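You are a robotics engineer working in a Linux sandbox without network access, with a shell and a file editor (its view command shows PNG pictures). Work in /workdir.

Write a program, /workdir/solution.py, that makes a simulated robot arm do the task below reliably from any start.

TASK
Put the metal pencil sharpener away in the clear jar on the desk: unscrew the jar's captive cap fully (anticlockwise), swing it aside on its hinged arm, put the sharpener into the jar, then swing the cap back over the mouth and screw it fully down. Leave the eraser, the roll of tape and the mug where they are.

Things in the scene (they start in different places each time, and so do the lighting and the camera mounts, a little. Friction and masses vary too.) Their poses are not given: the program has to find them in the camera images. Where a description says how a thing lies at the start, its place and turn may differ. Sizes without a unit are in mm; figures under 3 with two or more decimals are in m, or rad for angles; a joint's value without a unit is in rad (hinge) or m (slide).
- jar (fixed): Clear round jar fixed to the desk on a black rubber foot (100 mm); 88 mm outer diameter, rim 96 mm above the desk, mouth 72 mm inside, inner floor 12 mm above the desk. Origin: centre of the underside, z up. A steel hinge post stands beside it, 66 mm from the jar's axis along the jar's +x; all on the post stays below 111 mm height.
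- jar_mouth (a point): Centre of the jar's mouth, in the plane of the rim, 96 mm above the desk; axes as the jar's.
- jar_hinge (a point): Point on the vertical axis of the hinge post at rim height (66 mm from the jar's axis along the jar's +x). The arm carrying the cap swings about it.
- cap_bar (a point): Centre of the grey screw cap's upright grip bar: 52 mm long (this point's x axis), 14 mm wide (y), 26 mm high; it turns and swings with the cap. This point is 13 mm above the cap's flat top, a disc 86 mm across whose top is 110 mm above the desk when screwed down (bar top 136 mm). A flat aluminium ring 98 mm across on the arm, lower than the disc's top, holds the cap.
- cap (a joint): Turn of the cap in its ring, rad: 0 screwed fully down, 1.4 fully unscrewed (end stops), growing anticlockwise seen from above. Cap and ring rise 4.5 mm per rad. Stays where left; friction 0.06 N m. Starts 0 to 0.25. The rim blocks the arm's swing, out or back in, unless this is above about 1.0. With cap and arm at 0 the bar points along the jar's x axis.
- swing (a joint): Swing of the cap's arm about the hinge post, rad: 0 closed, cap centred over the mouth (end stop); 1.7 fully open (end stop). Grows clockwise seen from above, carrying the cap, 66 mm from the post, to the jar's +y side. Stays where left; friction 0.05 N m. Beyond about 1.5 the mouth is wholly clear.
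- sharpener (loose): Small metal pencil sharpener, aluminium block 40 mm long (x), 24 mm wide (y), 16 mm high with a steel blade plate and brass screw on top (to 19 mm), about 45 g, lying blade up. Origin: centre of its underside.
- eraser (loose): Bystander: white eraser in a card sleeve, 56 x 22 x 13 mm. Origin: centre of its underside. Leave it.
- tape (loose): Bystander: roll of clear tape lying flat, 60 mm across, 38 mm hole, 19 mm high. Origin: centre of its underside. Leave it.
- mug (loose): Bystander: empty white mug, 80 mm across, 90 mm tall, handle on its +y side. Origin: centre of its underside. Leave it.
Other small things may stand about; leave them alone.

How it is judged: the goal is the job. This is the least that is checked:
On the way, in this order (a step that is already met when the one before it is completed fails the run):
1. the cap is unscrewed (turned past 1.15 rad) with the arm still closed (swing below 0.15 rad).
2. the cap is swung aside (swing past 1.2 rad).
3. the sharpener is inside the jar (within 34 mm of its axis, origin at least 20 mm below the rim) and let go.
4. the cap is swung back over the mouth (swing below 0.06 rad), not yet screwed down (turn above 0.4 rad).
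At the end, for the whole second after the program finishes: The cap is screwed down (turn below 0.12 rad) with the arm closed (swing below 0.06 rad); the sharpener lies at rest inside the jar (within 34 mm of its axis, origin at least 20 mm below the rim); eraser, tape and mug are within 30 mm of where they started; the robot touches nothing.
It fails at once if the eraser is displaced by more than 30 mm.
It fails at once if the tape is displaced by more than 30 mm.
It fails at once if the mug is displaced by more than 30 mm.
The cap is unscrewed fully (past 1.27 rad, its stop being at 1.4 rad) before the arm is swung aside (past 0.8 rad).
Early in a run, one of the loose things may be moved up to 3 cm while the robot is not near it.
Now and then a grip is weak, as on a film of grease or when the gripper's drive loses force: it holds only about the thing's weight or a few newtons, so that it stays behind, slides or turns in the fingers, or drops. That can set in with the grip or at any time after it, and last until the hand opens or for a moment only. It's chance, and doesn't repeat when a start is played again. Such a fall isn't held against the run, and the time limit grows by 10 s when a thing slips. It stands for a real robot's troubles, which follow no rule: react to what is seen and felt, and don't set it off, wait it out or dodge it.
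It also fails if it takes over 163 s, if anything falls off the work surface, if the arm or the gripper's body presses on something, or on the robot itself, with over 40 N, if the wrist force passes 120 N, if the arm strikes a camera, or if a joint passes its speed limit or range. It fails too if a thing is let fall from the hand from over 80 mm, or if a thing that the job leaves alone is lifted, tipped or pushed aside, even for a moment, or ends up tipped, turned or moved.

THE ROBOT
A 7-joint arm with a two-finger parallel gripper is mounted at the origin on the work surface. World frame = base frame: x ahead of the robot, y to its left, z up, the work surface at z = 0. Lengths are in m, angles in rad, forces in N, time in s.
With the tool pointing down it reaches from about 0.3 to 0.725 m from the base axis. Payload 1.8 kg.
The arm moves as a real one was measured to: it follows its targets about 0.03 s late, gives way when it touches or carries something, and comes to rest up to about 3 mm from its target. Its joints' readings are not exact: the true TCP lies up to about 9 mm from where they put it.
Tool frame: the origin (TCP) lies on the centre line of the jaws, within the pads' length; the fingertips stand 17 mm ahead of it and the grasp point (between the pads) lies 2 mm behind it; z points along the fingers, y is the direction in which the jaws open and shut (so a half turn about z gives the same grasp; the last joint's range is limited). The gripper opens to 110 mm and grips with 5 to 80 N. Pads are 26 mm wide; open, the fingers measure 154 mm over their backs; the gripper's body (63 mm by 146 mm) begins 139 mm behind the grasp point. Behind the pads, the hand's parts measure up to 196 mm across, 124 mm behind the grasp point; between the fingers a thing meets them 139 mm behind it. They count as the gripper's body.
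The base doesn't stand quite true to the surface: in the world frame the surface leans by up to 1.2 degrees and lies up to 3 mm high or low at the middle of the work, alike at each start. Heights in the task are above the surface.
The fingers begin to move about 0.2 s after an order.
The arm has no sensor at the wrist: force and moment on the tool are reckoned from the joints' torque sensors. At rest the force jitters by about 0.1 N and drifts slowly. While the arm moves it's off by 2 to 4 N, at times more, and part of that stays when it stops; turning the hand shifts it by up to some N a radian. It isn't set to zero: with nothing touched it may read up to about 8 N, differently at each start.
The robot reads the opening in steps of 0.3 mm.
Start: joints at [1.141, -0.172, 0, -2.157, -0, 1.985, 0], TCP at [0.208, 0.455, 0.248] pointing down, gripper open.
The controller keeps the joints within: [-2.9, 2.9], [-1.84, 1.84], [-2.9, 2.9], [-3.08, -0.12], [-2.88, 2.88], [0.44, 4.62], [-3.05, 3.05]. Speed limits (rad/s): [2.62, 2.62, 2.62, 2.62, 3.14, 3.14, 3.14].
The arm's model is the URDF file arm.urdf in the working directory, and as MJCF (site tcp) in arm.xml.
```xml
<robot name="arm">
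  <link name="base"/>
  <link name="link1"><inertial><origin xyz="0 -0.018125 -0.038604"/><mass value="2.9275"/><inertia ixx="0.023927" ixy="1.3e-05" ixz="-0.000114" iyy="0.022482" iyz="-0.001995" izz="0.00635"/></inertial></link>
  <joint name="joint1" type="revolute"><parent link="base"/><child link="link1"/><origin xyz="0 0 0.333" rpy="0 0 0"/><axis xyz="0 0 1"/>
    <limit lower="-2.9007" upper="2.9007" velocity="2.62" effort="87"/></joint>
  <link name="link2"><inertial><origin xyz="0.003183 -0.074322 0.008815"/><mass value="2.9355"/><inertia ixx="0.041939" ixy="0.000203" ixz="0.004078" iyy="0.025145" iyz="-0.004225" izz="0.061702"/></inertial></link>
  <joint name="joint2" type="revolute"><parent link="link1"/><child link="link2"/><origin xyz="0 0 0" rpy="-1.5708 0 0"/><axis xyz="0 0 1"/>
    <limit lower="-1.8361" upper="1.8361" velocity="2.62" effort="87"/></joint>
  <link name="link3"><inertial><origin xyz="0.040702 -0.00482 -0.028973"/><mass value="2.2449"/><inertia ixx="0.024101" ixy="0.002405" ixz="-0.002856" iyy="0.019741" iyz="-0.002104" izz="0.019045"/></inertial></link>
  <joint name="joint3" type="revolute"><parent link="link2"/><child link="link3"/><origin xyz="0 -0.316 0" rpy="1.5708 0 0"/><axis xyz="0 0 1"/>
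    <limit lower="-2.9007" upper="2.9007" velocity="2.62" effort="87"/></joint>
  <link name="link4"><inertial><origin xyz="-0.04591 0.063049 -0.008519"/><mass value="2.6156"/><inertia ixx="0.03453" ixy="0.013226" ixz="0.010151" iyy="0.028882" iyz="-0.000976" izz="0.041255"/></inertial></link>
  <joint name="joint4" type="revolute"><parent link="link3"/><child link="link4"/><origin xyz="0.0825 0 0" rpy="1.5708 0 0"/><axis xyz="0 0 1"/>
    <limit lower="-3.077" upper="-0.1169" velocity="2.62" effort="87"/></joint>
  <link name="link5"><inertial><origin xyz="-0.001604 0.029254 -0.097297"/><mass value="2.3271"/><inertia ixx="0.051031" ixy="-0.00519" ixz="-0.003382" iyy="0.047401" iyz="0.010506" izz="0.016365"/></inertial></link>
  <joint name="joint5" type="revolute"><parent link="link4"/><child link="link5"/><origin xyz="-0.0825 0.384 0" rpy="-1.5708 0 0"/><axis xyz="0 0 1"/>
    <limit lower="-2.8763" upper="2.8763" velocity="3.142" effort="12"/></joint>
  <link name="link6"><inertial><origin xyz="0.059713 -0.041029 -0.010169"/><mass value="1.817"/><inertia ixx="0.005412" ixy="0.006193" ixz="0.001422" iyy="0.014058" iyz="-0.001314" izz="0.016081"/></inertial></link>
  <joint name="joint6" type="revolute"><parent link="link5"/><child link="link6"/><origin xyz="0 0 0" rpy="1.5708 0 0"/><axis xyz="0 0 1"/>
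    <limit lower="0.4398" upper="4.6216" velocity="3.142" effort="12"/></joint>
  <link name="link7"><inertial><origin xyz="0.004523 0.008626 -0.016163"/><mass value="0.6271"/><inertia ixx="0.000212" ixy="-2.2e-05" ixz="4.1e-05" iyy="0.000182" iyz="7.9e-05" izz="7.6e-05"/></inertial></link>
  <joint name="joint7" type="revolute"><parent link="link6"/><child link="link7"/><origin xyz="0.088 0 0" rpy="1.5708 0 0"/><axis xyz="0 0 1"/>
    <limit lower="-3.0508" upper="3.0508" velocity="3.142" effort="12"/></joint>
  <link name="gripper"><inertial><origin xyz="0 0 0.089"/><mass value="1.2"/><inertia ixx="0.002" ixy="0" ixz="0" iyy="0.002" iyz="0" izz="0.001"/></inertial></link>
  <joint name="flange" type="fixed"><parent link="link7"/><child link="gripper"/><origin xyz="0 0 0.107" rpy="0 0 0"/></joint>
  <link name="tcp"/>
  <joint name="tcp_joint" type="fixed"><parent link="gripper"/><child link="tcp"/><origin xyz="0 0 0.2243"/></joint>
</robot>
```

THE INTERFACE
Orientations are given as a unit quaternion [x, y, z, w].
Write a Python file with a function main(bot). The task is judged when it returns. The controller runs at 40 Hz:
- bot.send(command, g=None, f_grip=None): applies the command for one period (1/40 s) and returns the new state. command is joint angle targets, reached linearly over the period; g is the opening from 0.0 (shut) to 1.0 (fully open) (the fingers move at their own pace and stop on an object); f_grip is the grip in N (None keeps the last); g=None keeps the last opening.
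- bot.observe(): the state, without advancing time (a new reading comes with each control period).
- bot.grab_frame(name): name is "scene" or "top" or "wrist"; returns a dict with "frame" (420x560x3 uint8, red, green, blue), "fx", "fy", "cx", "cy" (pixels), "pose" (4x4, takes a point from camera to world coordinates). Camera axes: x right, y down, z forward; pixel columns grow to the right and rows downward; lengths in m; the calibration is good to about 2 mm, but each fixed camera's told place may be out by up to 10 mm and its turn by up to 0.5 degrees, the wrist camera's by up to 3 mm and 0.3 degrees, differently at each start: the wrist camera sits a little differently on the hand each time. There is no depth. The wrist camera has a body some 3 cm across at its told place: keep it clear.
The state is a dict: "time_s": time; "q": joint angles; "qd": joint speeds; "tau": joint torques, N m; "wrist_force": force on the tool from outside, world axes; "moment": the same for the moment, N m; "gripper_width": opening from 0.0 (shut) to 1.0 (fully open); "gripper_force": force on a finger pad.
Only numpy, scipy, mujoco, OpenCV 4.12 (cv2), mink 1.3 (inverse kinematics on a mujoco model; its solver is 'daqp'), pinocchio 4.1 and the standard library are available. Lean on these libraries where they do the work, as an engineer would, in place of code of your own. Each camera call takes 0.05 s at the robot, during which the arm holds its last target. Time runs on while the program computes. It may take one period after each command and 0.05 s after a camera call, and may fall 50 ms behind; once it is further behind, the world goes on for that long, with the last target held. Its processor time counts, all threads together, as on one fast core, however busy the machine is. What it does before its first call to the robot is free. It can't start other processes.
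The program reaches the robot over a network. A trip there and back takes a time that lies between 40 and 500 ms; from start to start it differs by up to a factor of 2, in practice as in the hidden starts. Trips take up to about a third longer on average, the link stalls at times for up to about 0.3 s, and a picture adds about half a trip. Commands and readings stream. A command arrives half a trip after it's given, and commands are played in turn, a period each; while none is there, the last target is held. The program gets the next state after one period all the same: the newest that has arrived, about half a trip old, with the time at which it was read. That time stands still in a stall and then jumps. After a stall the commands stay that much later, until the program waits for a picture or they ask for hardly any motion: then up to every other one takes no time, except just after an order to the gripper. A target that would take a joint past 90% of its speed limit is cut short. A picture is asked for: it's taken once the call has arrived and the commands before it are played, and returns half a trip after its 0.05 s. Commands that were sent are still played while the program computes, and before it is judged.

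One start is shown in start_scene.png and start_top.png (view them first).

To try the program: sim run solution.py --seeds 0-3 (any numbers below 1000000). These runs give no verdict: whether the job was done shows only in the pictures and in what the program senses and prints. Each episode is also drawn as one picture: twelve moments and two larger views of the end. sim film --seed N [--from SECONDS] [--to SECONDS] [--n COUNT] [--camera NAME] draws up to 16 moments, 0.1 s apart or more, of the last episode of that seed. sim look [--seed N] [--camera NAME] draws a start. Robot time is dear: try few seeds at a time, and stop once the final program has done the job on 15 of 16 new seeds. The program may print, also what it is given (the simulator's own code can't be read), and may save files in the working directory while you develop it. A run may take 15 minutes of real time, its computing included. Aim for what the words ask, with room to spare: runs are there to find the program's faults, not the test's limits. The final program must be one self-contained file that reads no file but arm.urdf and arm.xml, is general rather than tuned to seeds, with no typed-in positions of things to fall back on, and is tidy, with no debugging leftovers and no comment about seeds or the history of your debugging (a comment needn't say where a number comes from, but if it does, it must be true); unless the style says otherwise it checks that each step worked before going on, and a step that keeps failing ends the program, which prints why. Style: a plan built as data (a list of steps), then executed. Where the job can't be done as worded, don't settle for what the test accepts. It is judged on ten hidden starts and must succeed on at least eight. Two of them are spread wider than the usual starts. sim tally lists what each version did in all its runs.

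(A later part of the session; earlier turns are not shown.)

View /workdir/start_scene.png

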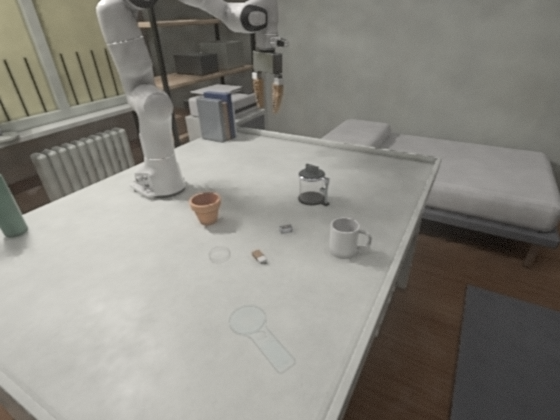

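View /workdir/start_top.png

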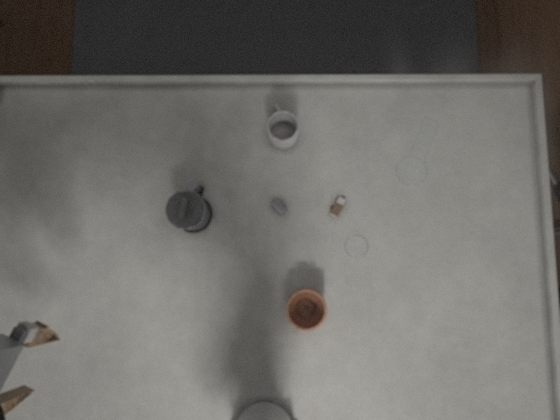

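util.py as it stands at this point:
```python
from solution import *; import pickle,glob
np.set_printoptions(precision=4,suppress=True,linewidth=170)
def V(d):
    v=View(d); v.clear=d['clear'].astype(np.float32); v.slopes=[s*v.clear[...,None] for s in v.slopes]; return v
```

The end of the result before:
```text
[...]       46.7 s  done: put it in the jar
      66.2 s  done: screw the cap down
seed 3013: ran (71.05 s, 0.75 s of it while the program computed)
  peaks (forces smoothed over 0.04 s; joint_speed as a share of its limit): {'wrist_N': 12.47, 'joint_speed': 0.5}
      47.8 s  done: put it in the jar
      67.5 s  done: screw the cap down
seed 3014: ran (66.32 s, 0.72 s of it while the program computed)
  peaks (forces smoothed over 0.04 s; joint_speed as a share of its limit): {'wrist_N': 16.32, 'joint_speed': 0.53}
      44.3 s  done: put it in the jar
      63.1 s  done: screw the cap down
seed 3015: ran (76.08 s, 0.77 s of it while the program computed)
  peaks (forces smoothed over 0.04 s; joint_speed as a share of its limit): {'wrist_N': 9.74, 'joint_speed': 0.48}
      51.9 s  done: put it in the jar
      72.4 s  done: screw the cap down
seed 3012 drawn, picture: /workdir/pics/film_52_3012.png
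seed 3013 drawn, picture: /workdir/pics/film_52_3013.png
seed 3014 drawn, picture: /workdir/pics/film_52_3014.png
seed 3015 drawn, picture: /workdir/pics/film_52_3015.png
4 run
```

```bash
cd /workdir; sim film --seed 3010 --from 5 --to 13 --n 9 --camera wrist; sim look --seed 3010 --camera top
```

View /workdir/pics/film_48_3010.png

View /workdir/pics/part_6_3010.png

```text
picture: /workdir/pics/part_6_3010.png
picture: /workdir/pics/look_56.png
```

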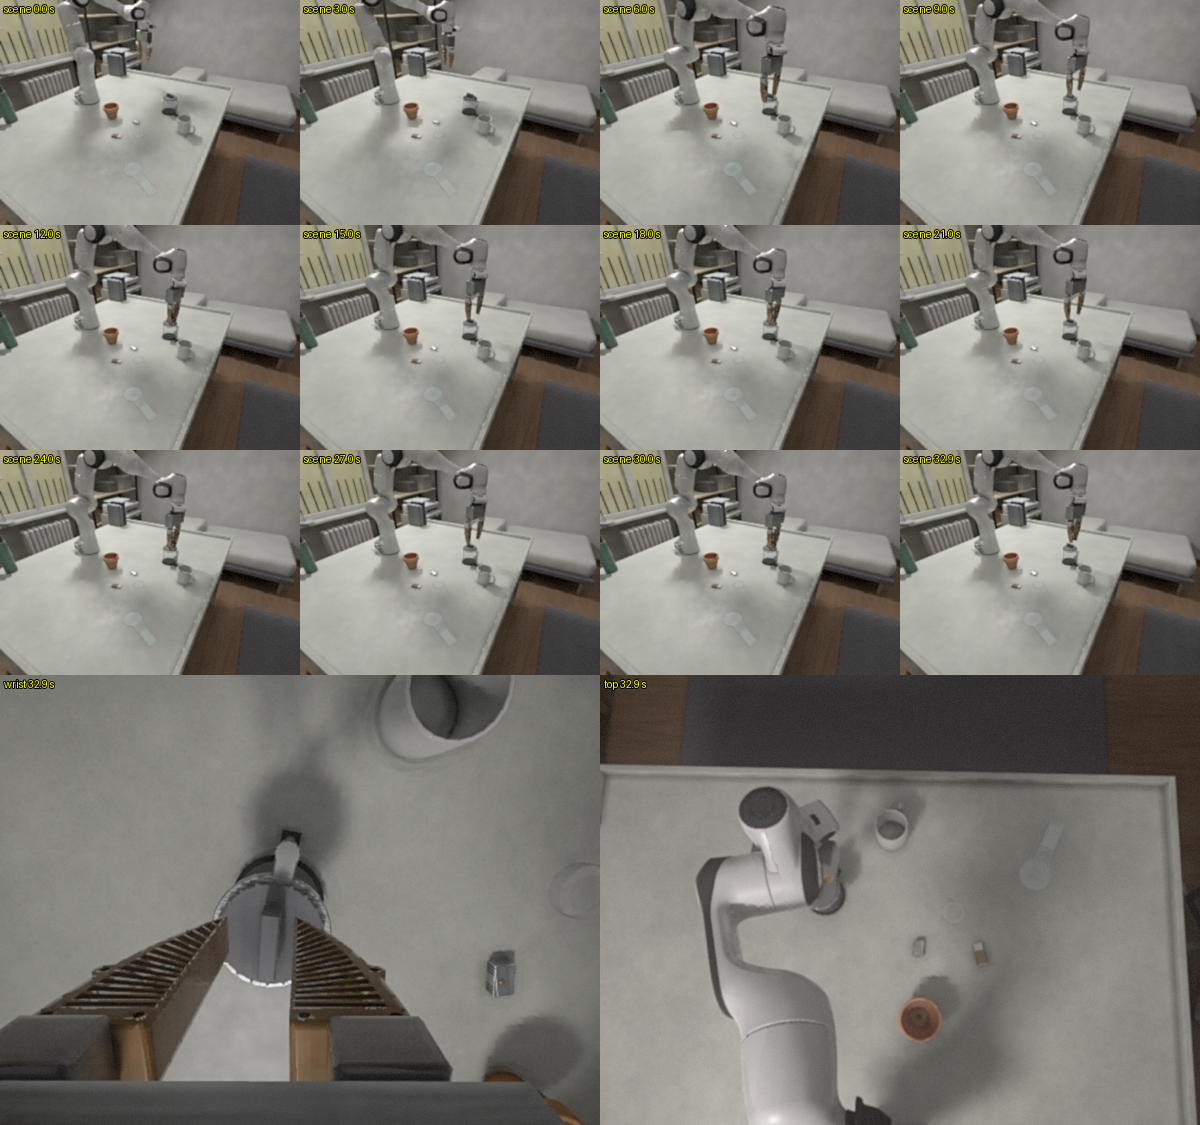

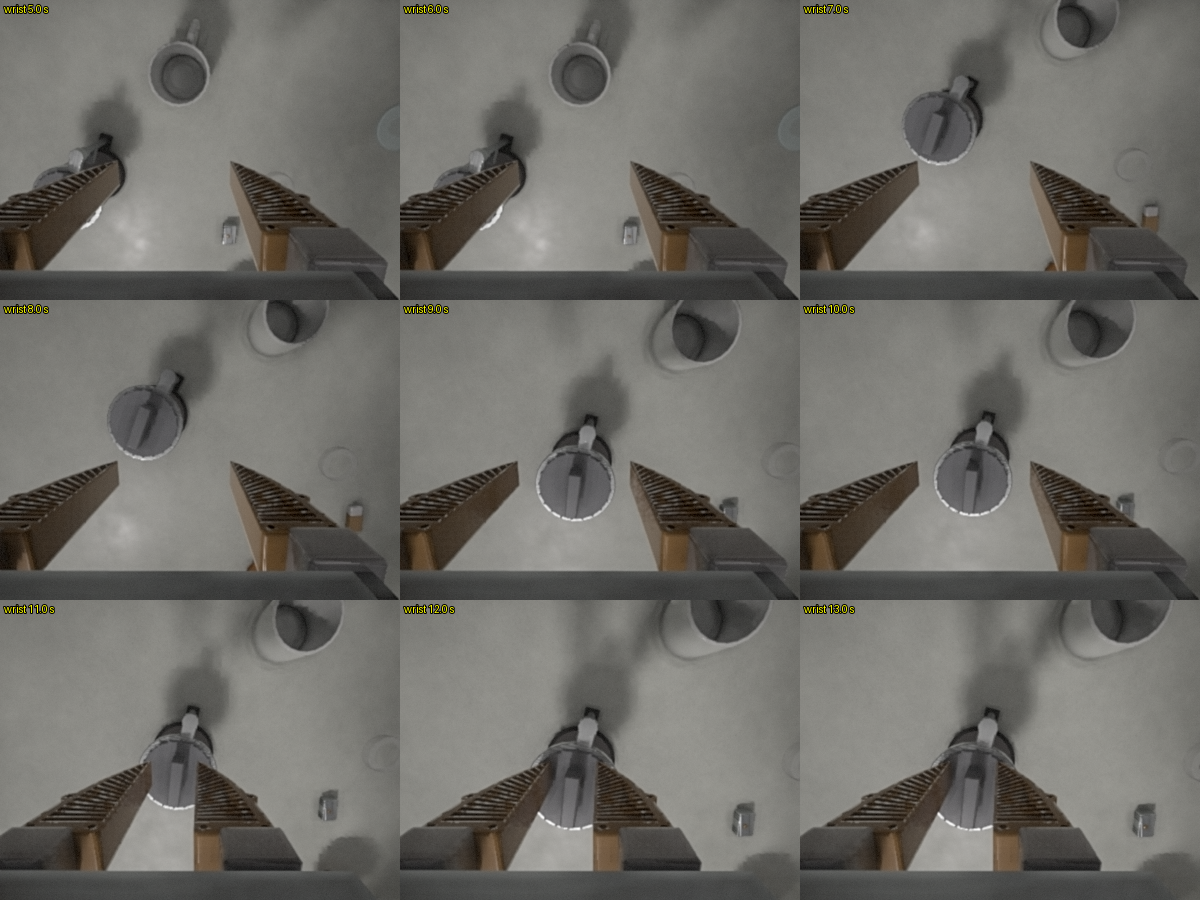

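```bash
cd /workdir; mkdir -p keep; cp d/r_* keep/; (cat solution.py devtail.py; echo "PLAN[2]=PLAN[2]._replace(tries=1)") > dev.py; sim run dev.py --seeds 3010 | grep -v "find_jar t"; cat > t20.py <<'E'
from util import *
exec(open('t16.py').read().split('R=[]')[0])
fn=max(glob.glob('d/r_*'),key=__import__('os').path.getmtime); L=pickle.load(open(fn,'rb')); vs=[V(d) for d in L['views'][1:3]]; j=L['jar']; R=[]
for z in np.arange(-.018,.019,.003):
    r,q=fit_closed_cap(vs,j,.009,[z]) if 0 else (None,None)
    sc=lambda p:match(vs,RING_OUTLINE,p); p=best_of(sc,grid(span(j[0],.009,.001),span(j[1],.009,.001),[z],[j[3]]))
    r,q=polish(lambda r:cap_match(vs,r),np.r_[p,bar_yaw(vs,p)],[.001,.001,0,.02,.02]); r=r[None]
    print(r,round(q,2),[[float(match([v],O,p)[0].round(2)) for O,p in((RING_OUTLINE[:28],r[:,:4]),(RING_OUTLINE[28:],r[:,:4]),(LINK_OUTLINE,r[:,:4]),(BAR_OUTLINE,r[:,[0,1,2,4]]))] for v in vs])
    if round(z*1000) in (-15,-3,9):
        P=np.concatenate([place(RING_OUTLINE,r[:,:4]),place(LINK_OUTLINE,r[:,:4]),place(BAR_OUTLINE,r[:,[0,1,2,4]])],1)
        R.append(np.vstack([draw(v,P,r[0,:3]+[.01,0,.11]) for v in vs]))
cv2.imwrite('m.png',np.hstack(R))
E
python t20.py
```

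View /workdir/m.png

```text
seed 3010: ran (76.85 s, 1.03 s of it while the program computed)
  peaks (forces smoothed over 0.04 s; joint_speed as a share of its limit): {'wrist_N': 10.02, 'joint_speed': 0.6}
  printed:
           wrist_camera_shift (array([-0.0013,  0.0008,  0.0002]), np.float64(2.4795305728912354))
       0.0 s  done: survey the desk
           fit_closed_cap (array([ 0.7606, -0.0174,  0.003 , -0.5911, -0.4051]), np.float64(0.9195432662963867))
       5.6 s  failed: find the jar: the jar's cap doesn't show in the wrist pictures
           fit_closed_cap (array([0.6247, 0.1243, 0.003 , 2.6221, 3.0801]), np.float64(1.0939221382141113))
       7.7 s  failed: find the jar: the jar's cap doesn't show in the wrist pictures
           fit_closed_cap (array([ 0.6015,  0.1369,  0.003 , -0.3457, -0.2077]), np.float64(1.3335633277893066))
           fit_closed_cap (array([ 0.6012,  0.137 ,  0.0055, -0.3481, -0.2581]), np.float64(1.7191933393478394))
      11.6 s  done: find the jar
        #4 touch_down t=14.7 z=0.1348 dev=[-0.8 -0.6  3.3] F=[-2.9 -3.4  5.3] t7=-0.09 w=44.1
        #5 grip_bar t=16.8 z=0.1433 dev=[ 0.   0.6 -0.4] F=[ 0.9 -2.7 -2.2] t7=-0.09 w=11.6
        #6 turn_cap_to_stop t=20.4 z=0.1494 dev=[-1.5  1.3 -0.2] F=[-0.5  0.8  1. ] t7=-0.70 w=12.1
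      20.9 s  done: unscrew the cap
        #7 swing_aside t=23.1 z=0.1497 dev=[-2.5  0.3  0.1] F=[-3.6 -1.7  0.1] t7=0.18 w=11.9
           held swing 0.550
        #8 see_cap t=27.8 z=0.1794 dev=[-0.2  0.8 -0.6] F=[-0.9 -0.6 -1.3] t7=-0.09 w=110.1
           cap swing 1.615 turn 1.354 off [-0.2 -0.1]
      27.8 s  done: swing the cap aside
        #9 look_ahead_at t=30.9 z=0.1795 dev=[-0.5  0.4 -0.5] F=[ 1.9 -2.4 -1.1] t7=0.05 w=110.1
        #10 look_ahead_at t=32.9 z=0.1793 dev=[-1.2  0.2 -0.7] F=[-0.4 -0.9 -2. ] t7=0.03 w=110.1
           fit_sharpener_by_screw Block(pose=array([ 0.4764, -0.1032,  0.0041, -0.0999]), size=(0.04, 0.024, 0.016))
           mug_obstacles []
           coloured_obstacles 0
           tape_candidates [([0.568, -0.19], 1.13)]
           choose_grasp Grasp(xy=array([ 0.4764, -0.1032]), yaw=np.float64(-0.09993551142160317), width=0.024, opening=np.float64(0.04), clearance=np.float64(0.06679042762184396))
      32.9 s  done: find the sharpener
        #11 touch_down t=37.2 z=0.0210 dev=[-0.9  0.1  3.9] F=[-0.8 -1.4  9.8] t7=-0.04 w=40.0
        #12 pick_up t=40.1 z=0.0503 dev=[-1.3  0.3 -0.6] F=[ 0.4 -2.  -2. ] t7=-0.09 w=21.7
      40.1 s  done: pick up the sharpener
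        #13 carry t=44.1 z=0.1787 dev=[-0.  -0.2 -1.3] F=[-0.9 -2.8 -1.9] t7=-0.13 w=21.7
      44.1 s  done: carry it to the jar
        #14 put_in t=47.5 z=0.0847 dev=[-0.8 -0.3 -0.3] F=[ 0.  -1.6 -1.5] t7=0.08 w=21.7
        #15 look_into_jar t=52.4 z=0.1796 dev=[ 0.2 -0.3 -0.4] F=[ 0.8 -0.6 -0.7] t7=0.11 w=27.6
           lies_in_jar True
      52.4 s  done: put it in the jar
        #16 grip_bar t=55.4 z=0.1484 dev=[ 0.1  0.2 -1. ] F=[-1.  -2.1 -2.3] t7=-0.21 w=11.9
        #17 see_cap t=61.6 z=0.1795 dev=[-0.2 -0.3 -0.5] F=[ 0.9 -1.6 -0.7] t7=0.41 w=110.1
           cap swing 0.020 turn 1.410 off [-0.   0.1]
      61.6 s  done: swing the cap back
        #18 grip_bar t=64.4 z=0.1491 dev=[-2.1  0.3 -0.6] F=[-1.4 -1.3 -0.9] t7=0.43 w=11.9
        #19 turn_cap_to_stop t=68.6 z=0.1429 dev=[ 1.   9.1 -0.5] F=[ 2.6  7.1 -3.7] t7=0.73 w=12.1
        #20 see_cap t=72.0 z=0.1796 dev=[-0.3  0.5 -0.4] F=[-0.9 -2.5 -0.6] t7=-0.09 w=110.1
           cap swing 0.015 turn -0.022 off [ 0.3 -0.4]
      72.0 s  done: screw the cap down
        #21 withdraw t=75.0 z=0.2195 dev=[ 0.   0.6 -0.5] F=[-1.4 -1.7 -1.5] t7=-0.04 w=110.1
      75.0 s  done: withdraw
    d/r_601_136.pkl
seed 3010 drawn, picture: /workdir/pics/film_53_3010.png
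1 run
[[ 0.5973  0.144  -0.018  -0.39   -0.2043]] 1.25 [[2.1600000858306885, 0.6100000143051147, 1.4800000190734863, 1.600000023841858], [1.0, 0.8700000047683716, 0.9300000071525574, 0.7599999904632568]]
[[ 0.5975  0.1434 -0.015  -0.3947 -0.2127]] 1.29 [[2.240000009536743, 0.8799999952316284, 1.5099999904632568, 1.6100000143051147], [1.0399999618530273, 0.8500000238418579, 0.9200000166893005, 0.75]]
[[ 0.5979  0.1426 -0.012  -0.4307 -0.1507]] 1.33 [[2.190000057220459, 1.159999966621399, 1.4800000190734863, 1.5], [1.0800000429153442, 0.7699999809265137, 1.159999966621399, 0.8299999833106995]]
[[ 0.5982  0.1421 -0.009  -0.3224 -0.1609]] 1.19 [[2.049999952316284, 1.4199999570846558, 0.8399999737739563, 1.5], [1.2200000286102295, 0.8399999737739563, 0.49000000953674316, 0.8299999833106995]]
[[ 0.6012  0.1431 -0.006  -0.4751 -0.1206]] 1.35 [[1.9800000190734863, 1.1699999570846558, 1.7200000286102295, 1.0499999523162842], [1.5299999713897705, 0.9100000262260437, 1.1100000143051147, 0.8799999952316284]]
[[ 0.6017  0.1404 -0.003  -0.3025 -0.1815]] 1.2 [[1.8700000047683716, 1.25, 0.9100000262260437, 1.2799999713897705], [1.5099999904632568, 1.0199999809265137, 0.5299999713897705, 0.8799999952316284]]
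[[ 0.6021  0.1408 -0.     -0.3186 -0.2253]] 1.22 [[1.840000033378601, 1.5099999904632568, 0.9100000262260437, 1.0700000524520874], [1.75, 0.8700000047683716, 0.5899999737739563, 0.8600000143051147]]
[[ 0.6004  0.1373  0.003  -0.3552 -0.258 ]] 1.53 [[1.899999976158142, 1.75, 1.9900000095367432, 1.399999976158142], [1.409999966621399, 1.2300000190734863, 1.2999999523162842, 1.2000000476837158]]
[[ 0.6022  0.137   0.006  -0.3706 -0.2262]] 1.55 [[1.850000023841858, 1.909999966621399, 1.940000057220459, 1.5], [1.600000023841858, 1.3200000524520874, 1.159999966621399, 1.0199999809265137]]
[[ 0.6021  0.1366  0.009  -0.3705 -0.2181]] 1.54 [[1.690000057220459, 2.0899999141693115, 1.9500000476837158, 1.440000057220459], [1.6299999952316284, 1.409999966621399, 1.1100000143051147, 1.0399999618530273]]
[[ 0.6016  0.137   0.012  -0.383  -0.1876]] 1.51 [[1.6799999475479126, 1.7300000190734863, 1.9900000095367432, 1.340000033378601], [1.7200000286102295, 1.4900000095367432, 1.0700000524520874, 1.0]]
[[ 0.602   0.1362  0.015  -0.3818 -0.2016]] 1.46 [[1.6799999475479126, 1.75, 2.0, 1.309999942779541], [1.5099999904632568, 1.4800000190734863, 0.9599999785423279, 1.0099999904632568]]
[[ 0.6024  0.1351  0.018  -0.3729 -0.2182]] 1.36 [[1.5700000524520874, 1.5800000429153442, 1.850000023841858, 1.2999999523162842], [1.2899999618530273, 1.4600000381469727, 0.8299999833106995, 1.0800000429153442]]
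```

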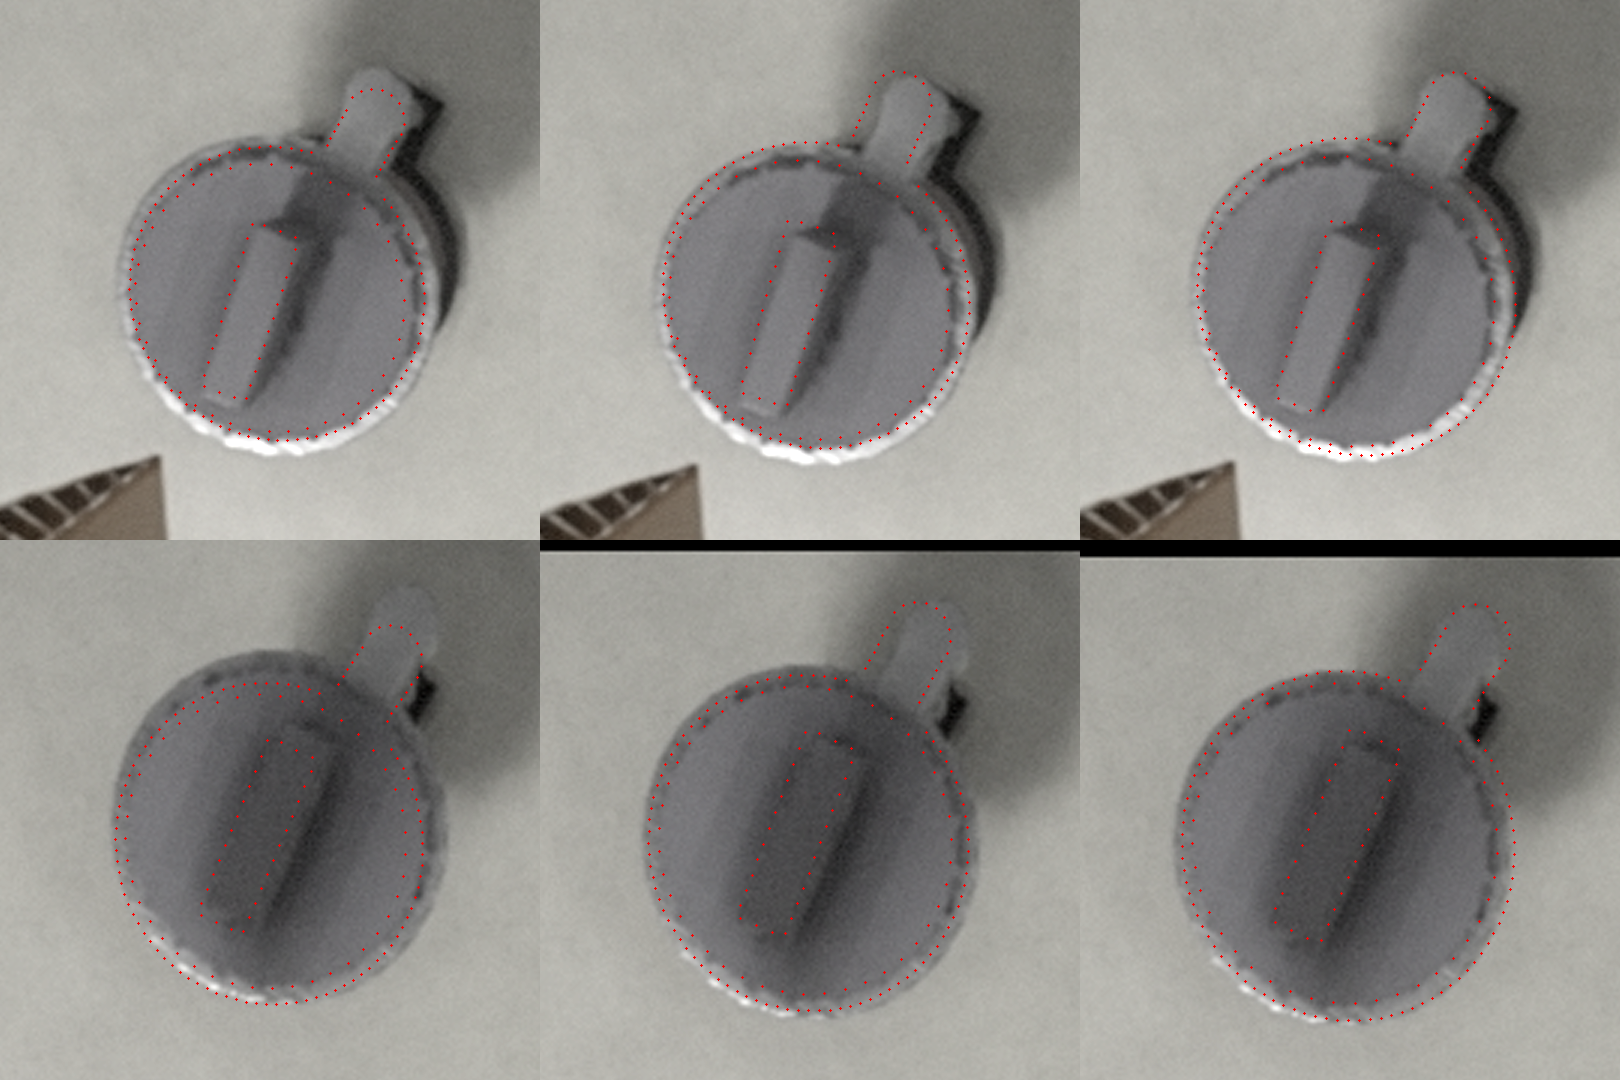

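```bash
cd /workdir && md5sum solution.py && cat solution.py
```

```bash
cd /workdir && sed -n 330,700p solution.py
```

```bash
cd /workdir && cat devtail.py util.py ed.py t20.py t6.py; ls pics | tail -50; ls d; sim tally
```

```text
4768122b4e2dfcec098dc7139773719c  solution.py
"""Put the pencil sharpener away in the screw-cap jar.

The job is the list PLAN at the end of this file. Each step acts, then checks
its result; a failed step is tried again, and one that keeps failing ends the
program with the reason printed.

Things are found by fitting their known edges to the pictures. A pose is
(x, y, z, yaw) in the base frame; the hand always points down.
"""
import contextlib
from collections import namedtuple

import cv2
import mink
import mujoco
import numpy as np
from scipy import ndimage, optimize

PERIOD = 1 / 40
REACH = (0.30, 0.76)  # from the base's axis; at desk heights the arm gets a little past its rated 0.725

# Hand. A finger is a wedge: its thickness against the distance from its tip.
FULL_OPENING = 0.110
TIP_AHEAD = 0.017
PAD_HALF_WIDTH = 0.013
FINGER_STATIONS = np.array([0, 17, 27, 37, 47, 57, 67, 77, 83, 117, 125]) / 1000
FINGER_THICKNESS = np.array([1, 10, 15, 19.5, 23.5, 27, 30, 33, 39, 39, 43]) / 1000

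# Jar. Heights are above the desk, with the cap screwed down.
HINGE_RADIUS = 0.066
MOUTH_RADIUS = 0.036
RIM_HEIGHT = 0.096
FLOOR_HEIGHT = 0.012
RING_RADIUS = 0.049
RING_HEIGHT, LINK_HEIGHT = 0.100, 0.104  # the link joins the ring to the post
CAP_RADIUS, CAP_HEIGHT = 0.043, 0.110
BAR_HEIGHT = 0.136
BAR_LENGTH, BAR_WIDTH = 0.052, 0.014
CAP_STOP, SWING_STOP = 1.4, 1.7
CAP_PITCH = 0.0045

# Loose things.
SHARPENER = (0.040, 0.024, 0.016)
SCREW_OFFSET, SCREW_HEIGHT = 0.0035, 0.019
ERASER = (0.056, 0.022, 0.013)
MUG_RADIUS, MUG_HEIGHT = 0.040, 0.090
TAPE_RADIUS, TAPE_HEIGHT = 0.030, 0.019

# How the job is done.
TRAVEL_HEIGHT = 0.18     # of the TCP; the fingertips then clear the raised cap's bar
BAR_GRIP, SHARPENER_GRIP, RELEASE_FORCE = 40.0, 25.0, 8.0
PAD_SQUEEZE = 0.002      # a gripped thing reads this much thinner than it is
LEAST_CLEARANCE = 0.002  # between a finger and a thing to be left alone
EMPTY_OPENING = 0.008    # shut further than this, the jaws hold nothing
TIP_ABOVE_CAP, TIP_ABOVE_DESK = 0.009, 0.004
CAP_MATCH = 1.1          # least match of the cap's outline
CAP_RATE = 0.9           # top speed of the cap's joints
SWING_PART, SWING_OPEN = 0.6, 1.68
SWING_SHUT = -0.05       # aiming past the closed stop presses the cap's arm against it
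SWING_HELD_SHUT = -0.11  # harder while screwing down, which tends to swing it open

Block = namedtuple("Block", "pose size")  # size: length, width and height as it lies
Grasp = namedtuple("Grasp", "xy yaw width opening clearance")


class StepFailed(Exception):
    """A step did not have the result it should."""


def wrap(angle, period=2 * np.pi):
    return (angle + period / 2) % period - period / 2


def heading(yaw):
    return np.array([np.cos(yaw), np.sin(yaw)])


def finger_thickness(distance_from_tip):
    return np.interp(distance_from_tip, FINGER_STATIONS, FINGER_THICKNESS)


def grid(*axes):
    """All combinations of the given values, one combination to a row."""
    return np.stack(np.meshgrid(*axes, indexing="ij"), -1).reshape(-1, len(axes))


def span(centre, reach, step):
    count = round(reach / step)
    return centre + step * np.arange(-count, count + 1)


# ---------------------------------------------------------------- edge models
# An outline is an array (pieces, points, xyz) of short pieces of a thing's edges.

def pieces(points, count):
    """Resample a polyline into `count` pieces of six points."""
    points = np.asarray(points, float)
    along = np.r_[0, np.cumsum(np.linalg.norm(np.diff(points, axis=0), axis=1))]
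    at = (np.arange(6 * count) + 0.5) / (6 * count) * along[-1]
    return np.stack([np.interp(at, along, c) for c in points.T], -1).reshape(count, 6, 3)


def arc(radius, z, count, x=0.0, start=0.0, end=2 * np.pi):
    a = np.linspace(start, end, 90)
    return pieces(np.c_[x + radius * np.cos(a), radius * np.sin(a), np.full_like(a, z)], count)


def rectangle(length, width, z, along=3, across=2):
    c = [(sx * length / 2, sy * width / 2, z) for sx, sy in ((-1, -1), (1, -1), (1, 1), (-1, 1))]
    return np.concatenate([pieces([c[i], c[(i + 1) % 4]], across if i % 2 else along) for i in range(4)])


def fingertip_outline(opening):
    """Silhouette of the fingers' ends from the wrist camera, in the tool frame."""
    parts = []
    for side in (-1, 1):
        y, x = side * opening / 2, PAD_HALF_WIDTH
        back = [(x, y + side * t, TIP_AHEAD - d) for d, t in zip(FINGER_STATIONS[:5], FINGER_THICKNESS)]
        parts += [pieces([(x, y, TIP_AHEAD), (-x, y, TIP_AHEAD)], 3),
                  pieces([(-x, y, TIP_AHEAD), (-x, y, TIP_AHEAD - 0.045)], 3), pieces(back, 3)]
    return np.concatenate(parts)


RING_OUTLINE = np.concatenate([arc(RING_RADIUS - 0.0004, RING_HEIGHT, 28, start=0.25, end=2 * np.pi - 0.25),
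                               arc(CAP_RADIUS, CAP_HEIGHT, 14)])
BAR_OUTLINE = rectangle(BAR_LENGTH, BAR_WIDTH, BAR_HEIGHT, 4, 1)
BAR_GRAIN = np.array([[(x, y, BAR_HEIGHT) for x in np.linspace(-0.022, 0.022, 30)] for y in span(0, 0.014, 0.0007)])
LINK_OUTLINE = np.concatenate(
    [pieces([(0.051, y, LINK_HEIGHT), (HINGE_RADIUS, y, LINK_HEIGHT)], 2) for y in (-0.009, 0.009)]
    + [arc(0.0095, LINK_HEIGHT, 3, HINGE_RADIUS, -np.pi / 2, np.pi / 2)])
HANDLE_OUTLINE = np.concatenate([pieces([(0.044, y, 0.07), (0.066, y, 0.065)], 2) for y in (-0.005, 0.005)])


class View:
    """One picture with its camera."""

    def __init__(self, shot, pose=None):
        self.rgb = shot["frame"]
        self.pose = np.array(shot["pose"] if pose is None else pose)
        self.focal = np.array([shot["fx"], shot["fy"]])
        self.centre = np.array([shot["cx"], shot["cy"]])
        self.log = np.log(self.rgb.astype(np.float32) + 8)
        smooth = cv2.GaussianBlur(self.log, (0, 0), 0.7)
        self.slopes = [cv2.Sobel(smooth, -1, *order, scale=1 / 8) for order in ((1, 0), (0, 1))]
        self.clear = np.ones(self.rgb.shape[:2], np.float32)

    def hide(self, polygons):
        """Ignore the parts of the picture covered by these convex bodies (corner points)."""
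        for corners in polygons:
            hull = cv2.convexHull(self.project(corners).round().astype(np.int32))
            cv2.fillConvexPoly(self.clear, hull, 0)
        self.slopes = [s * self.clear[..., None] for s in self.slopes]

    def project(self, points):
        local = (np.asarray(points) - self.pose[:3, 3]) @ self.pose[:3, :3]
        return (local[..., :2] / local[..., 2:] * self.focal + self.centre).astype(np.float32)

    def on_plane(self, pixel, z):
        ray = self.pose[:3, :3] @ np.r_[(np.asarray(pixel) - self.centre) / self.focal, 1]
        return self.pose[:3, 3] + ray * (z - self.pose[2, 3]) / ray[2]

    @staticmethod
    def sample(image, pixels, border=cv2.BORDER_CONSTANT):
        flat = pixels.reshape(len(pixels), -1, 2)
        values = cv2.remap(image, flat, None, cv2.INTER_LINEAR, borderMode=border)
        return values.reshape(pixels.shape[:-1] + image.shape[2:])

    def edge_strength(self, points):
        """Contrast across each piece of outline; points is (poses, pieces, points, xyz)."""
        pixels = self.project(points)
        along = pixels[:, :, -1] - pixels[:, :, 0]
        along /= np.linalg.norm(along, axis=-1, keepdims=True) + 1e-6
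        du, dv = (self.sample(s, pixels).mean(2) for s in self.slopes)
        across = du * along[..., 1:] - dv * along[..., :1]
        return np.log1p(np.sqrt((across ** 2).mean(-1)) / 0.012)


def place(outline, poses):
    """The outline's points at each of the poses."""
    x, y, z, yaw = (c[:, None, None] for c in np.atleast_2d(poses).T.astype(np.float32))
    u, v, w = np.moveaxis(outline.astype(np.float32), -1, 0)
    c, s = np.cos(yaw), np.sin(yaw)
    return np.stack([x + c * u - s * v, y + s * u + c * v, z + w], -1)


def match(views, outline, poses):
    """How well the outline shows in the views at each pose: about 0.2 on bare desk, over 1 for a clear edge."""
    points = place(outline, poses)
    return np.mean([view.edge_strength(points).mean(-1) for view in views], axis=0)


def polish(score, start, steps):
    """Local maximum of score(rows of parameters); a parameter whose step is 0 is kept."""
    start, moves = np.array(start, float), np.diag(steps)[np.nonzero(steps)]
    simplex = np.vstack([np.zeros(len(moves)), np.eye(len(moves))])
    result = optimize.minimize(
        lambda u: -score((start + u @ moves)[None])[0], simplex[0], method="Nelder-Mead",
        options=dict(initial_simplex=simplex, xatol=0.05, fatol=1e-3, maxfev=250))
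    return start + result.x @ moves, -result.fun


def best_of(score, candidates):
    return candidates[np.argmax(score(candidates))]


def wrist_camera_shift(view):
    """True minus told place of the wrist camera in the tool frame, from the open fingers' tips.

    The view's pose must be the camera's told pose in the tool frame.
    """
    outline = fingertip_outline(FULL_OPENING + 0.0014)  # the fingers stand a little outside the pads
    score = lambda poses: match([view], outline, poses)
    start = best_of(score, grid(span(0, 0.005, 0.0007), span(0, 0.005, 0.0007), span(0, 0.003, 0.0015), [0]))
    pose, quality = polish(score, start, [0.0005, 0.0005, 0.001, 0])
    return -pose[:3], quality


# ---------------------------------------------------------------- searching

class Patch:
    """A square grid of places on the desk, on which pictures are resampled as plan views."""

    def __init__(self, centre, reach, step):
        self.step = step
        self.xy = np.stack(np.meshgrid(span(centre[0], reach, step), span(centre[1], reach, step),
                                       indexing="ij"), -1).astype(np.float32)

    def distance(self, point):
        return np.linalg.norm(self.xy - point[:2], axis=-1)

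    def resample(self, view, image, z):
        """The image as it falls on the plane at height z, and where that plane is seen."""
        pixels = view.project(np.dstack([self.xy, np.full(self.xy.shape[:2], z)]))
        return view.sample(image, pixels, cv2.BORDER_REPLICATE), view.sample(view.clear, pixels) > 0.99

    def polar(self, reach):
        a = span(0, reach, self.step)
        return np.hypot(a[:, None], a), np.arctan2(a, a[:, None])

    def spot_contrast(self, plan, spot, inner, outer, skip=0):
        """How far a round spot exceeds the sectors of a ring about it, bar the `skip` highest."""
        r, angle = self.polar(outer)
        sector = np.round(angle * 4 / np.pi) % 8
        mean = lambda mask: cv2.filter2D(plan, -1, (mask / mask.sum()).astype(np.float32))
        ring = np.sort([mean((r > inner) & (r < outer) & (sector == i)) for i in range(8)], axis=0)
        return mean(r < spot) - ring[-1 - skip]

    def circle_score(self, views, radius, z, faint=False):
        """For each centre, how much of a circle shows as an edge in the views (0 to 1).

        With `faint`, the strong steps in brightness at the edges of shadows and opaque things don't count.
        """
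        r, angle = self.polar(radius + 3 * self.step)
        ring = np.exp(-0.5 * ((r - radius) / self.step) ** 2)
        ring /= ring.sum()
        around = lambda plan, weight: cv2.filter2D(plan.astype(np.float32), -1, (ring * weight).astype(np.float32),
                                                   borderType=cv2.BORDER_CONSTANT)
        total = seen_share = 0
        for view in views:
            plan, seen = self.resample(view, view.log.mean(-1), z)
            dx, dy = np.gradient(cv2.GaussianBlur(plan, (0, 0), 0.8))
            weight = seen / (dx * dx + dy * dy + 0.012 ** 2)
            if faint:
                weight *= np.hypot(*np.gradient(cv2.GaussianBlur(plan, (0, 0), 3))) < 0.012
            total += around((dx * dx - dy * dy) * weight, np.cos(2 * angle))
            total += around(2 * dx * dy * weight, np.sin(2 * angle))
            seen_share += around(seen, 1)
        return total / np.maximum(seen_share, 0.6 * len(views))

    def peaks(self, score, least, count, apart):
        """The best local maxima above `least`, as (place, score), best first."""
        top = (score == ndimage.maximum_filter(score, 2 * round(apart / self.step) + 1)) & (score > least)
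        order = np.argsort(-score[top])[:count]
        return list(zip(self.xy[top][order].astype(float), score[top][order]))


def warmth(view):
    """Red against blue, relative to the desk: high for brass, card and clay."""
    ratio = view.log[..., 0] - view.log[..., 2]
    return ratio - np.median(ratio[view.clear > 0])


def is_grey(view, near, z):
    """Whether there is hardly anything warm in colour about a place at height z."""
    patch = Patch(near, 0.024, 0.002)
    warm = patch.resample(view, warmth(view) * view.clear, z)[0]
    return (warm > 0.2).sum() * patch.step ** 2 < 1.2e-4


def guesses_from_top(top):
    """Likely places of the jar and of the sharpener in the top picture, each list best first."""
    patch = Patch((0.25, 0), 0.54, 0.003)
    radius = patch.distance(np.zeros(2))
    in_reach = (radius > REACH[0] - 0.03) & (radius < REACH[1] + 0.01)
    dark = -top.log.mean(-1)
    warm = np.maximum(cv2.GaussianBlur(warmth(top), (0, 0), 6), 0)
    detail = np.abs(cv2.GaussianBlur(dark, (0, 0), 1) - cv2.GaussianBlur(dark, (0, 0), 3))

    plan = lambda image, z: patch.resample(top, image, z)[0]
    usable = lambda z: patch.resample(top, dark, z)[1] & in_reach
    z = RING_HEIGHT
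    dark_and_grey = dark - 3 * cv2.dilate(np.maximum(warmth(top), 0), np.ones((7, 7)))
    black = ndimage.maximum_filter(plan(dark_and_grey, z), 41)  # the rubber foot is darker than any shadow
    jar = (patch.spot_contrast(plan(dark, z), 0.04, 0.062, 0.076, skip=2) + patch.circle_score([top], RING_RADIUS, z)
           + 0.6 * (black - cv2.blur(plan(dark, z), (61, 61))) - 5 * plan(warm, z))
    z = SHARPENER[2]
    sharpener = (patch.spot_contrast(plan(dark, z), 0.016, 0.028, 0.036, skip=2)
                 + 5 * patch.spot_contrast(plan(detail, z), 0.02, 0.04, 0.052, skip=1) - 5 * plan(warm, z))
    return ([xy for xy, _ in patch.peaks(jar * usable(RING_HEIGHT), 0.3, 3, 0.05)],
            [xy for xy, _ in patch.peaks(sharpener * usable(z), 0.03, 8, 0.03)])


def cap_match(views, rows):
    """Match of ring, link and bar; a row is x, y, z, the link's yaw and the bar's yaw."""
    return (2 * match(views, RING_OUTLINE, rows[:, :4]) + match(views, LINK_OUTLINE, rows[:, :4])
            + match(views, BAR_OUTLINE, rows[:, [0, 1, 2, 4]])) / 4


def bar_yaw(views, pose):
    """The bar's yaw, given the pose of the link, from the direction of the long straight edges on the cap."""
    yaws = pose[3] + np.arange(-0.15, CAP_STOP + 0.15, 0.008)
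    lines = place(BAR_GRAIN, grid(*pose[:3, None], yaws))
    return yaws[np.argmax(sum((view.edge_strength(lines) ** 2).sum(-1) for view in views))]


def fit_closed_cap(views, near, reach, heights):
    """The closed cap near a place, as a row for cap_match, and its match. One view can't give the height."""
    poses = grid(span(near[0], reach, 0.0015), span(near[1], reach, 0.0015), heights, [0])
< truncated lines 330-703 >
...g.norm(self.cap_xy(self.swing) - above) < 0.025:
                break
        link_yaw = self.jar[3] - self.swing
        score = lambda poses: match([view], RING_OUTLINE, poses)
        near = grid(*(span(c, 0.004, 0.001) for c in self.cap_xy(self.swing)), [self.cap_rise(self.turn)], [link_yaw])
        pose, quality = polish(score, best_of(score, near), [0.0005, 0.0005, 0, 0])
        if quality < 0.9:
            raise StepFailed("the cap doesn't show in the wrist picture")
        self.bar_xy, self.turn = pose[:2], bar_yaw([view], pose) - link_yaw

    def feel_cap_top(self):
        """With the jaws astride the bar, touch the cap's top: the pictures give its height only to a few mm."""
        expected = self.hand.target[2] - TIP_ABOVE_CAP
        contact = self.hand.touch_down(expected - 0.001)
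        if contact is None or contact > expected + 0.012:
            raise StepFailed("the fingertips did not come down on the cap")
        self.felt_offset = contact - expected
        self.hand.move_to_height(contact + TIP_ABOVE_CAP, speed=0.05)

    def grip_bar(self):
        if self.holding_bar:
            return
        if self.bar_xy is None:
            self.see_cap()
        hand, grasp = self.hand, self.bar_grasp(self.swing, self.turn)
        grasp[:2], self.bar_xy = self.bar_xy, None
        hand.set_jaws(0.044, wait=0)
        hand.travel(grasp[:2], grasp[3])
        hand.move(grasp, speed=0.08)
        if self.felt_offset is None:
            self.feel_cap_top()
        hand.set_jaws(0, BAR_GRIP, wait=0.4)
        self.holding_bar = True
        hand.look()
        self.check_bar_grip()

    def check_bar_grip(self):
        """A bar that lags the hand's turn prises the jaws apart; one that is lost lets them shut."""
        if not self.hand.holds(BAR_WIDTH, 0.0025):
            raise StepFailed(f"the bar is not square in the jaws (opening {self.hand.opening * 1000:.1f} mm)")

    def release_bar(self):
        if self.holding_bar:
            self.hand.set_jaws(0.044)
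            self.holding_bar = False
        self.hand.rise()

    def move_cap(self, swing, turn, watch=None):
        """With the bar in hand, take the cap's joints to new values."""
        start, change = np.array([self.swing, self.turn]), np.array([swing - self.swing, turn - self.turn])
        offset = self.hand.target - self.bar_grasp(*start)
        self.hand.follow(lambda u: self.bar_grasp(*(start + u * change)) + (1 - u) * offset,
                         1.5 * np.abs(change).max() / CAP_RATE, watch)
        self.swing, self.turn = swing, turn

    def turn_cap_to_stop(self, stop, direction, swing):
        """Turn until the end stop is felt in the last joint, then ease off.

        That joint's torque reading drifts with its angle, so it is compared with the reading just short of the stop.
        """
        hand, trace = self.hand, []
        note = lambda: trace.append((hand.state["q"][6], hand.state["tau"][6]))
        free = None
        for beyond in (0.1, 0.15, 0.2):
            self.move_cap(swing, stop + direction * beyond, watch=note)
            hand.look()
            self.check_bar_grip()
            if free is None:
                before = [torque for angle, torque in trace if 0.14 < abs(angle - hand.state["q"][6]) < 0.4]
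                free = np.median(before) if before else trace[0][1]
            if direction * (free - hand.state["tau"][6]) > 0.25:
                self.move_cap(swing, self.turn - direction * 0.08)
                return
        raise StepFailed("the cap's end stop was not felt")

    def press_cap_shut(self):
        """Grip the bar and bring the cap's arm against its closed stop, over the rim if need be."""
        self.grip_bar()
        if self.swing > 0.1:
            self.move_cap(self.swing, CAP_STOP)
        self.move_cap(SWING_SHUT, self.turn)

    # The steps

    def survey(self):
        self.hand.calibrate_camera()
        self.jar_guesses, self.sharpener_guesses = guesses_from_top(self.hand.look_from_top())
        if not self.jar_guesses:
            raise StepFailed("nothing like the jar shows in the top picture")

    def find_jar(self):
        hand, guess = self.hand, self.jar_guesses[0]
        self.jar_guesses = self.jar_guesses[1:] + [guess]
        hand.travel(guess - 0.08 * heading(outward(guess)), outward(guess), z=0.21, speed=0.35)
        views = [hand.look()]
        row, quality = fit_closed_cap(views, guess, 0.03, [0.003])
        if quality > CAP_MATCH and is_grey(views[0], row, CAP_HEIGHT):
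            hand.travel(row[:2], yaw_on_closed_cap(row) + row[4] - row[3])
            views.append(hand.look())
            row, quality = fit_closed_cap(views, row, 0.006, span(0, 0.018, 0.003))
        if len(views) < 2 or quality < CAP_MATCH:
            raise StepFailed("the jar's cap doesn't show in the wrist pictures")
        self.turn = row[4] - row[3]
        self.jar = row[:4] - [0, 0, CAP_PITCH * self.turn, 0]
        self.closed_yaw = yaw_on_closed_cap(row)
        self.bar_xy = row[:2]
        self.sharpener_guesses = [xy for xy in self.sharpener_guesses if np.linalg.norm(xy - row[:2]) > 0.075]

    def unscrew(self):
        self.grip_bar()
        self.turn_cap_to_stop(CAP_STOP, 1, self.swing)

    def swing_aside(self):
        """Swing part of the way and see that the cap comes along, then the rest."""
        if self.swing < SWING_PART / 2:
            self.move_cap(SWING_PART, self.turn)
            seen = self.see_swing(self.hand.look())
            self.check_bar_grip()
            if seen < SWING_PART / 2:
                self.swing = seen
                raise StepFailed("the cap did not swing with the hand")
        self.move_cap(SWING_OPEN, self.turn)
        self.see_cap()
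        if self.swing < 1.53:
            raise StepFailed(f"the cap swung only to {self.swing:.2f} rad")

    def jar_obstacles(self):
        cap = self.cap_xy(self.swing)
        return [[*self.jar[:2], 0.046, RIM_HEIGHT], [*self.hinge, 0.013, 0.111],
                [*cap, RING_RADIUS, 0.117], [*cap, BAR_LENGTH / 2, 0.143]]

    def look_ahead_at(self, xy, ahead):
        """A picture with a place on the desk ahead of the fingers, and the jar masked."""
        self.hand.travel(xy - ahead * heading(outward(xy)), outward(xy))
        view = self.hand.look()
        desk = self.jar[2]
        parts = [(self.jar, 0.053, 0, FLOOR_HEIGHT), (self.jar, 0.047, 0, RIM_HEIGHT), (self.hinge, 0.016, 0, 0.111),
                 (self.cap_xy(self.swing), RING_RADIUS + 0.004, RIM_HEIGHT, BAR_HEIGHT)]
        view.hide([np.concatenate([arc(radius, z, 3).reshape(-1, 3) for z in heights]) + [*centre[:2], desk]
                   for centre, radius, *heights in parts])
        return view

    def look_into_jar(self):
        yaw = self.hand.target[3]
        self.hand.travel(self.jar[:2] - 0.06 * heading(yaw), yaw)
        self.stowed = lies_in_jar(self.hand.look(), self.jar)

    def search_around(self, xy):
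        """The sharpener has fallen here, and may have bounced some way."""
        self.picked = False
        self.sharpener_guesses = [xy + r * heading(outward(xy)) for r in (0, -0.13, 0.13)] + self.sharpener_guesses

    def find_sharpener(self):
        """Look at each guessed place in turn; if it is at none, the next try sweeps the whole reach."""
        desk = self.jar[2] if self.block is None else self.block.pose[2]
        self.hand.rise()
        self.hand.set_jaws(FULL_OPENING, wait=0)
        if self.may_have_tumbled and np.linalg.norm(self.sharpener_guesses[0] - self.jar[:2]) < 0.1:
            self.look_into_jar()
            if self.stowed:
                return
        for guess in self.sharpener_guesses[:6]:
            first = self.look_ahead_at(guess, 0.11)
            spots = [xyz[:2] for xyz in find_screws(first, guess, 0.16, desk)]
            if self.may_have_tumbled and not spots:
                spots = find_grey_blocks(first, guess, 0.22, desk)
            for spot in [xy for xy in spots if np.linalg.norm(xy - self.jar[:2]) > 0.05][:3]:
                views = [first if np.linalg.norm(spot - guess) < 0.04 else self.look_ahead_at(spot, 0.11),
                         self.look_ahead_at(spot, 0.01)]
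                block = fit_sharpener_by_screw(views, spot, desk)
                if block is None and self.may_have_tumbled:
                    block, _ = fit_tumbled_sharpener(views, spot, desk)
                if block is not None:
                    return self.plan_grasp(block, views)
        self.may_have_tumbled = True
        self.sharpener_guesses = [r * heading(a) for r, a in grid(np.linspace(*REACH, 4)[1:3], span(0, 0.6, 0.6))]
        raise StepFailed("the sharpener is nowhere to be seen")

    def plan_grasp(self, block, views):
        xy, desk = block.pose[:2], block.pose[2]
        self.sharpener_guesses.insert(0, xy)
        others = self.jar_obstacles() + mug_obstacles(views, xy, desk, self.jar) + coloured_obstacles(views, xy, desk)
        tapes = tape_candidates(views, xy, desk, np.array(others + [[*xy, block.size[1] / 2, 0]]))
        self.block, self.grasp = block, choose_grasp(block, np.array(others + [tape for tape, _ in tapes]))
        if self.grasp.clearance < LEAST_CLEARANCE:  # the weakest circles are mostly not the tape
            self.grasp = choose_grasp(block, np.array(others + [tape for tape, score in tapes if score > 0.55]))
        if self.grasp.clearance < LEAST_CLEARANCE:
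            raise StepFailed("there is no room for the fingers beside the sharpener")

    def pick_up(self):
        hand, grasp = self.hand, self.grasp
        hand.set_jaws(grasp.opening, wait=0)
        hand.travel(grasp.xy, easy_yaw(grasp.yaw, grasp.xy))
        hand.hold(0.3)  # the jaws must have narrowed before they go down
        expected = self.block.pose[2] + TIP_AHEAD
        hand.move_to_height(expected + 0.02, speed=0.18)
        contact = hand.touch_down(expected - 0.004)
        self.may_have_tumbled = True
        if contact is None or contact > expected + 0.011:
            raise StepFailed("the fingertips did not come down on the desk")
        grip_height = contact + TIP_ABOVE_DESK + 0.001  # the arm sags by about a millimetre
        hand.move_to_height(grip_height, speed=0.05)
        hand.set_jaws(0, SHARPENER_GRIP, wait=0.7)
        hand.move_to_height(grip_height + 0.025, speed=0.08)
        hand.look()
        opening = hand.opening
        if not hand.holds(grasp.width, 0.006):
            if opening > EMPTY_OPENING:
                hand.move_to_height(grip_height, speed=0.05)
            hand.set_jaws(max(grasp.opening, opening + 0.006))
            raise StepFailed(f"the sharpener is not rightly in the jaws (opening {opening * 1000:.1f} mm)")
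        self.picked = True

    def carry(self):
        hand = self.hand

        def watch():
            if hand.opening < EMPTY_OPENING:
                self.search_around(hand.pose()[:2])
                raise StepFailed("the sharpener slipped out of the jaws")

        yaw = np.clip(hand.target[3], outward(self.jar) - 1.8, outward(self.jar) + 1.8)
        hand.travel(self.jar[:2], yaw, speed=0.22, watch=watch)
        hand.look()
        watch()

    def put_in(self):
        """The wedge-shaped fingers fit only part of the way in: let go as deep as they can open without touching."""
        hand = self.hand
        opened = hand.opening + 0.006
        room = np.sqrt(MOUTH_RADIUS ** 2 - PAD_HALF_WIDTH ** 2) - opened / 2 - 0.001
        at_rim = self.jar[2] + self.felt_offset + RIM_HEIGHT + TIP_AHEAD
        hand.move_to_height(at_rim + 0.01, speed=0.15)
        hand.move_to_height(at_rim - np.interp(room, FINGER_THICKNESS, FINGER_STATIONS), speed=0.04)
        hand.look()
        if hand.held_up_by() > 0.008:
            raise StepFailed("the sharpener does not go in at the mouth")
        hand.set_jaws(opened, RELEASE_FORCE, wait=0.8)
        self.search_around(self.jar[:2])
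        hand.move_to_height(at_rim, speed=0.08)
        self.look_into_jar()
        if not self.stowed:
            raise StepFailed("the sharpener doesn't show in the jar")

    def swing_back(self):
        self.press_cap_shut()
        self.see_cap()
        if self.swing > 0.08:
            raise StepFailed(f"the cap is still {self.swing:.2f} rad from over the mouth")

    def screw_down(self):
        self.press_cap_shut()
        self.turn_cap_to_stop(0, -1, SWING_HELD_SHUT)
        self.see_cap()
        if self.turn > 0.1 or self.swing > 0.04:
            raise StepFailed(f"the cap is at turn {self.turn:.2f} rad, swing {self.swing:.2f} rad")

    def withdraw(self):
        self.hand.move_to_height(TRAVEL_HEIGHT + 0.04)
        self.hand.look()
        if self.hand.pose()[2] < TRAVEL_HEIGHT:
            raise StepFailed("the hand is not clear of the jar")

    def in_jar(self):
        return self.stowed

    def in_hand_or_jar(self):
        return self.picked or self.stowed


# A step is passed over if `unless` holds. After it has failed, the hand lets go of the cap
# and rises, and the plan goes on from the step named `resume` (by default the same one).
Step = namedtuple("Step", "name action tries resume unless", defaults=(None, None))

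PLAN = [
    Step("survey the desk", Job.survey, 3),
    Step("find the jar", Job.find_jar, 4),
    Step("unscrew the cap", Job.unscrew, 4),
    Step("swing the cap aside", Job.swing_aside, 4, resume="unscrew the cap"),
    Step("find the sharpener", Job.find_sharpener, 3, unless=Job.in_hand_or_jar),
    Step("pick up the sharpener", Job.pick_up, 5, resume="find the sharpener", unless=Job.in_hand_or_jar),
    Step("carry it to the jar", Job.carry, 3, resume="find the sharpener", unless=Job.in_jar),
    Step("put it in the jar", Job.put_in, 3, resume="find the sharpener", unless=Job.in_jar),
    Step("swing the cap back", Job.swing_back, 4),
    Step("screw the cap down", Job.screw_down, 4),
    Step("withdraw", Job.withdraw, 2),
]


def main(bot):
    job = Job(bot)
    names = [step.name for step in PLAN]
    failures = dict.fromkeys(names, 0)
    index, recovering = 0, False
    while index < len(PLAN):
        step = PLAN[index]
        try:
            if recovering:
                job.release_bar()
                recovering = False
            if not (step.unless and step.unless(job)):
                step.action(job)
                print(f"{job.hand.state['time_s']:6.1f} s  done: {step.name}")
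            index += 1
        except StepFailed as reason:
            print(f"{job.hand.state['time_s']:6.1f} s  failed: {step.name}: {reason}")
            failures[step.name] += 1
            if failures[step.name] >= step.tries:
                print(f"Giving up: could not {step.name} in {step.tries} tries: {reason}")
                with contextlib.suppress(StepFailed):
                    job.release_bar()
                return
            index, recovering = names.index(step.resume or step.name), True
```

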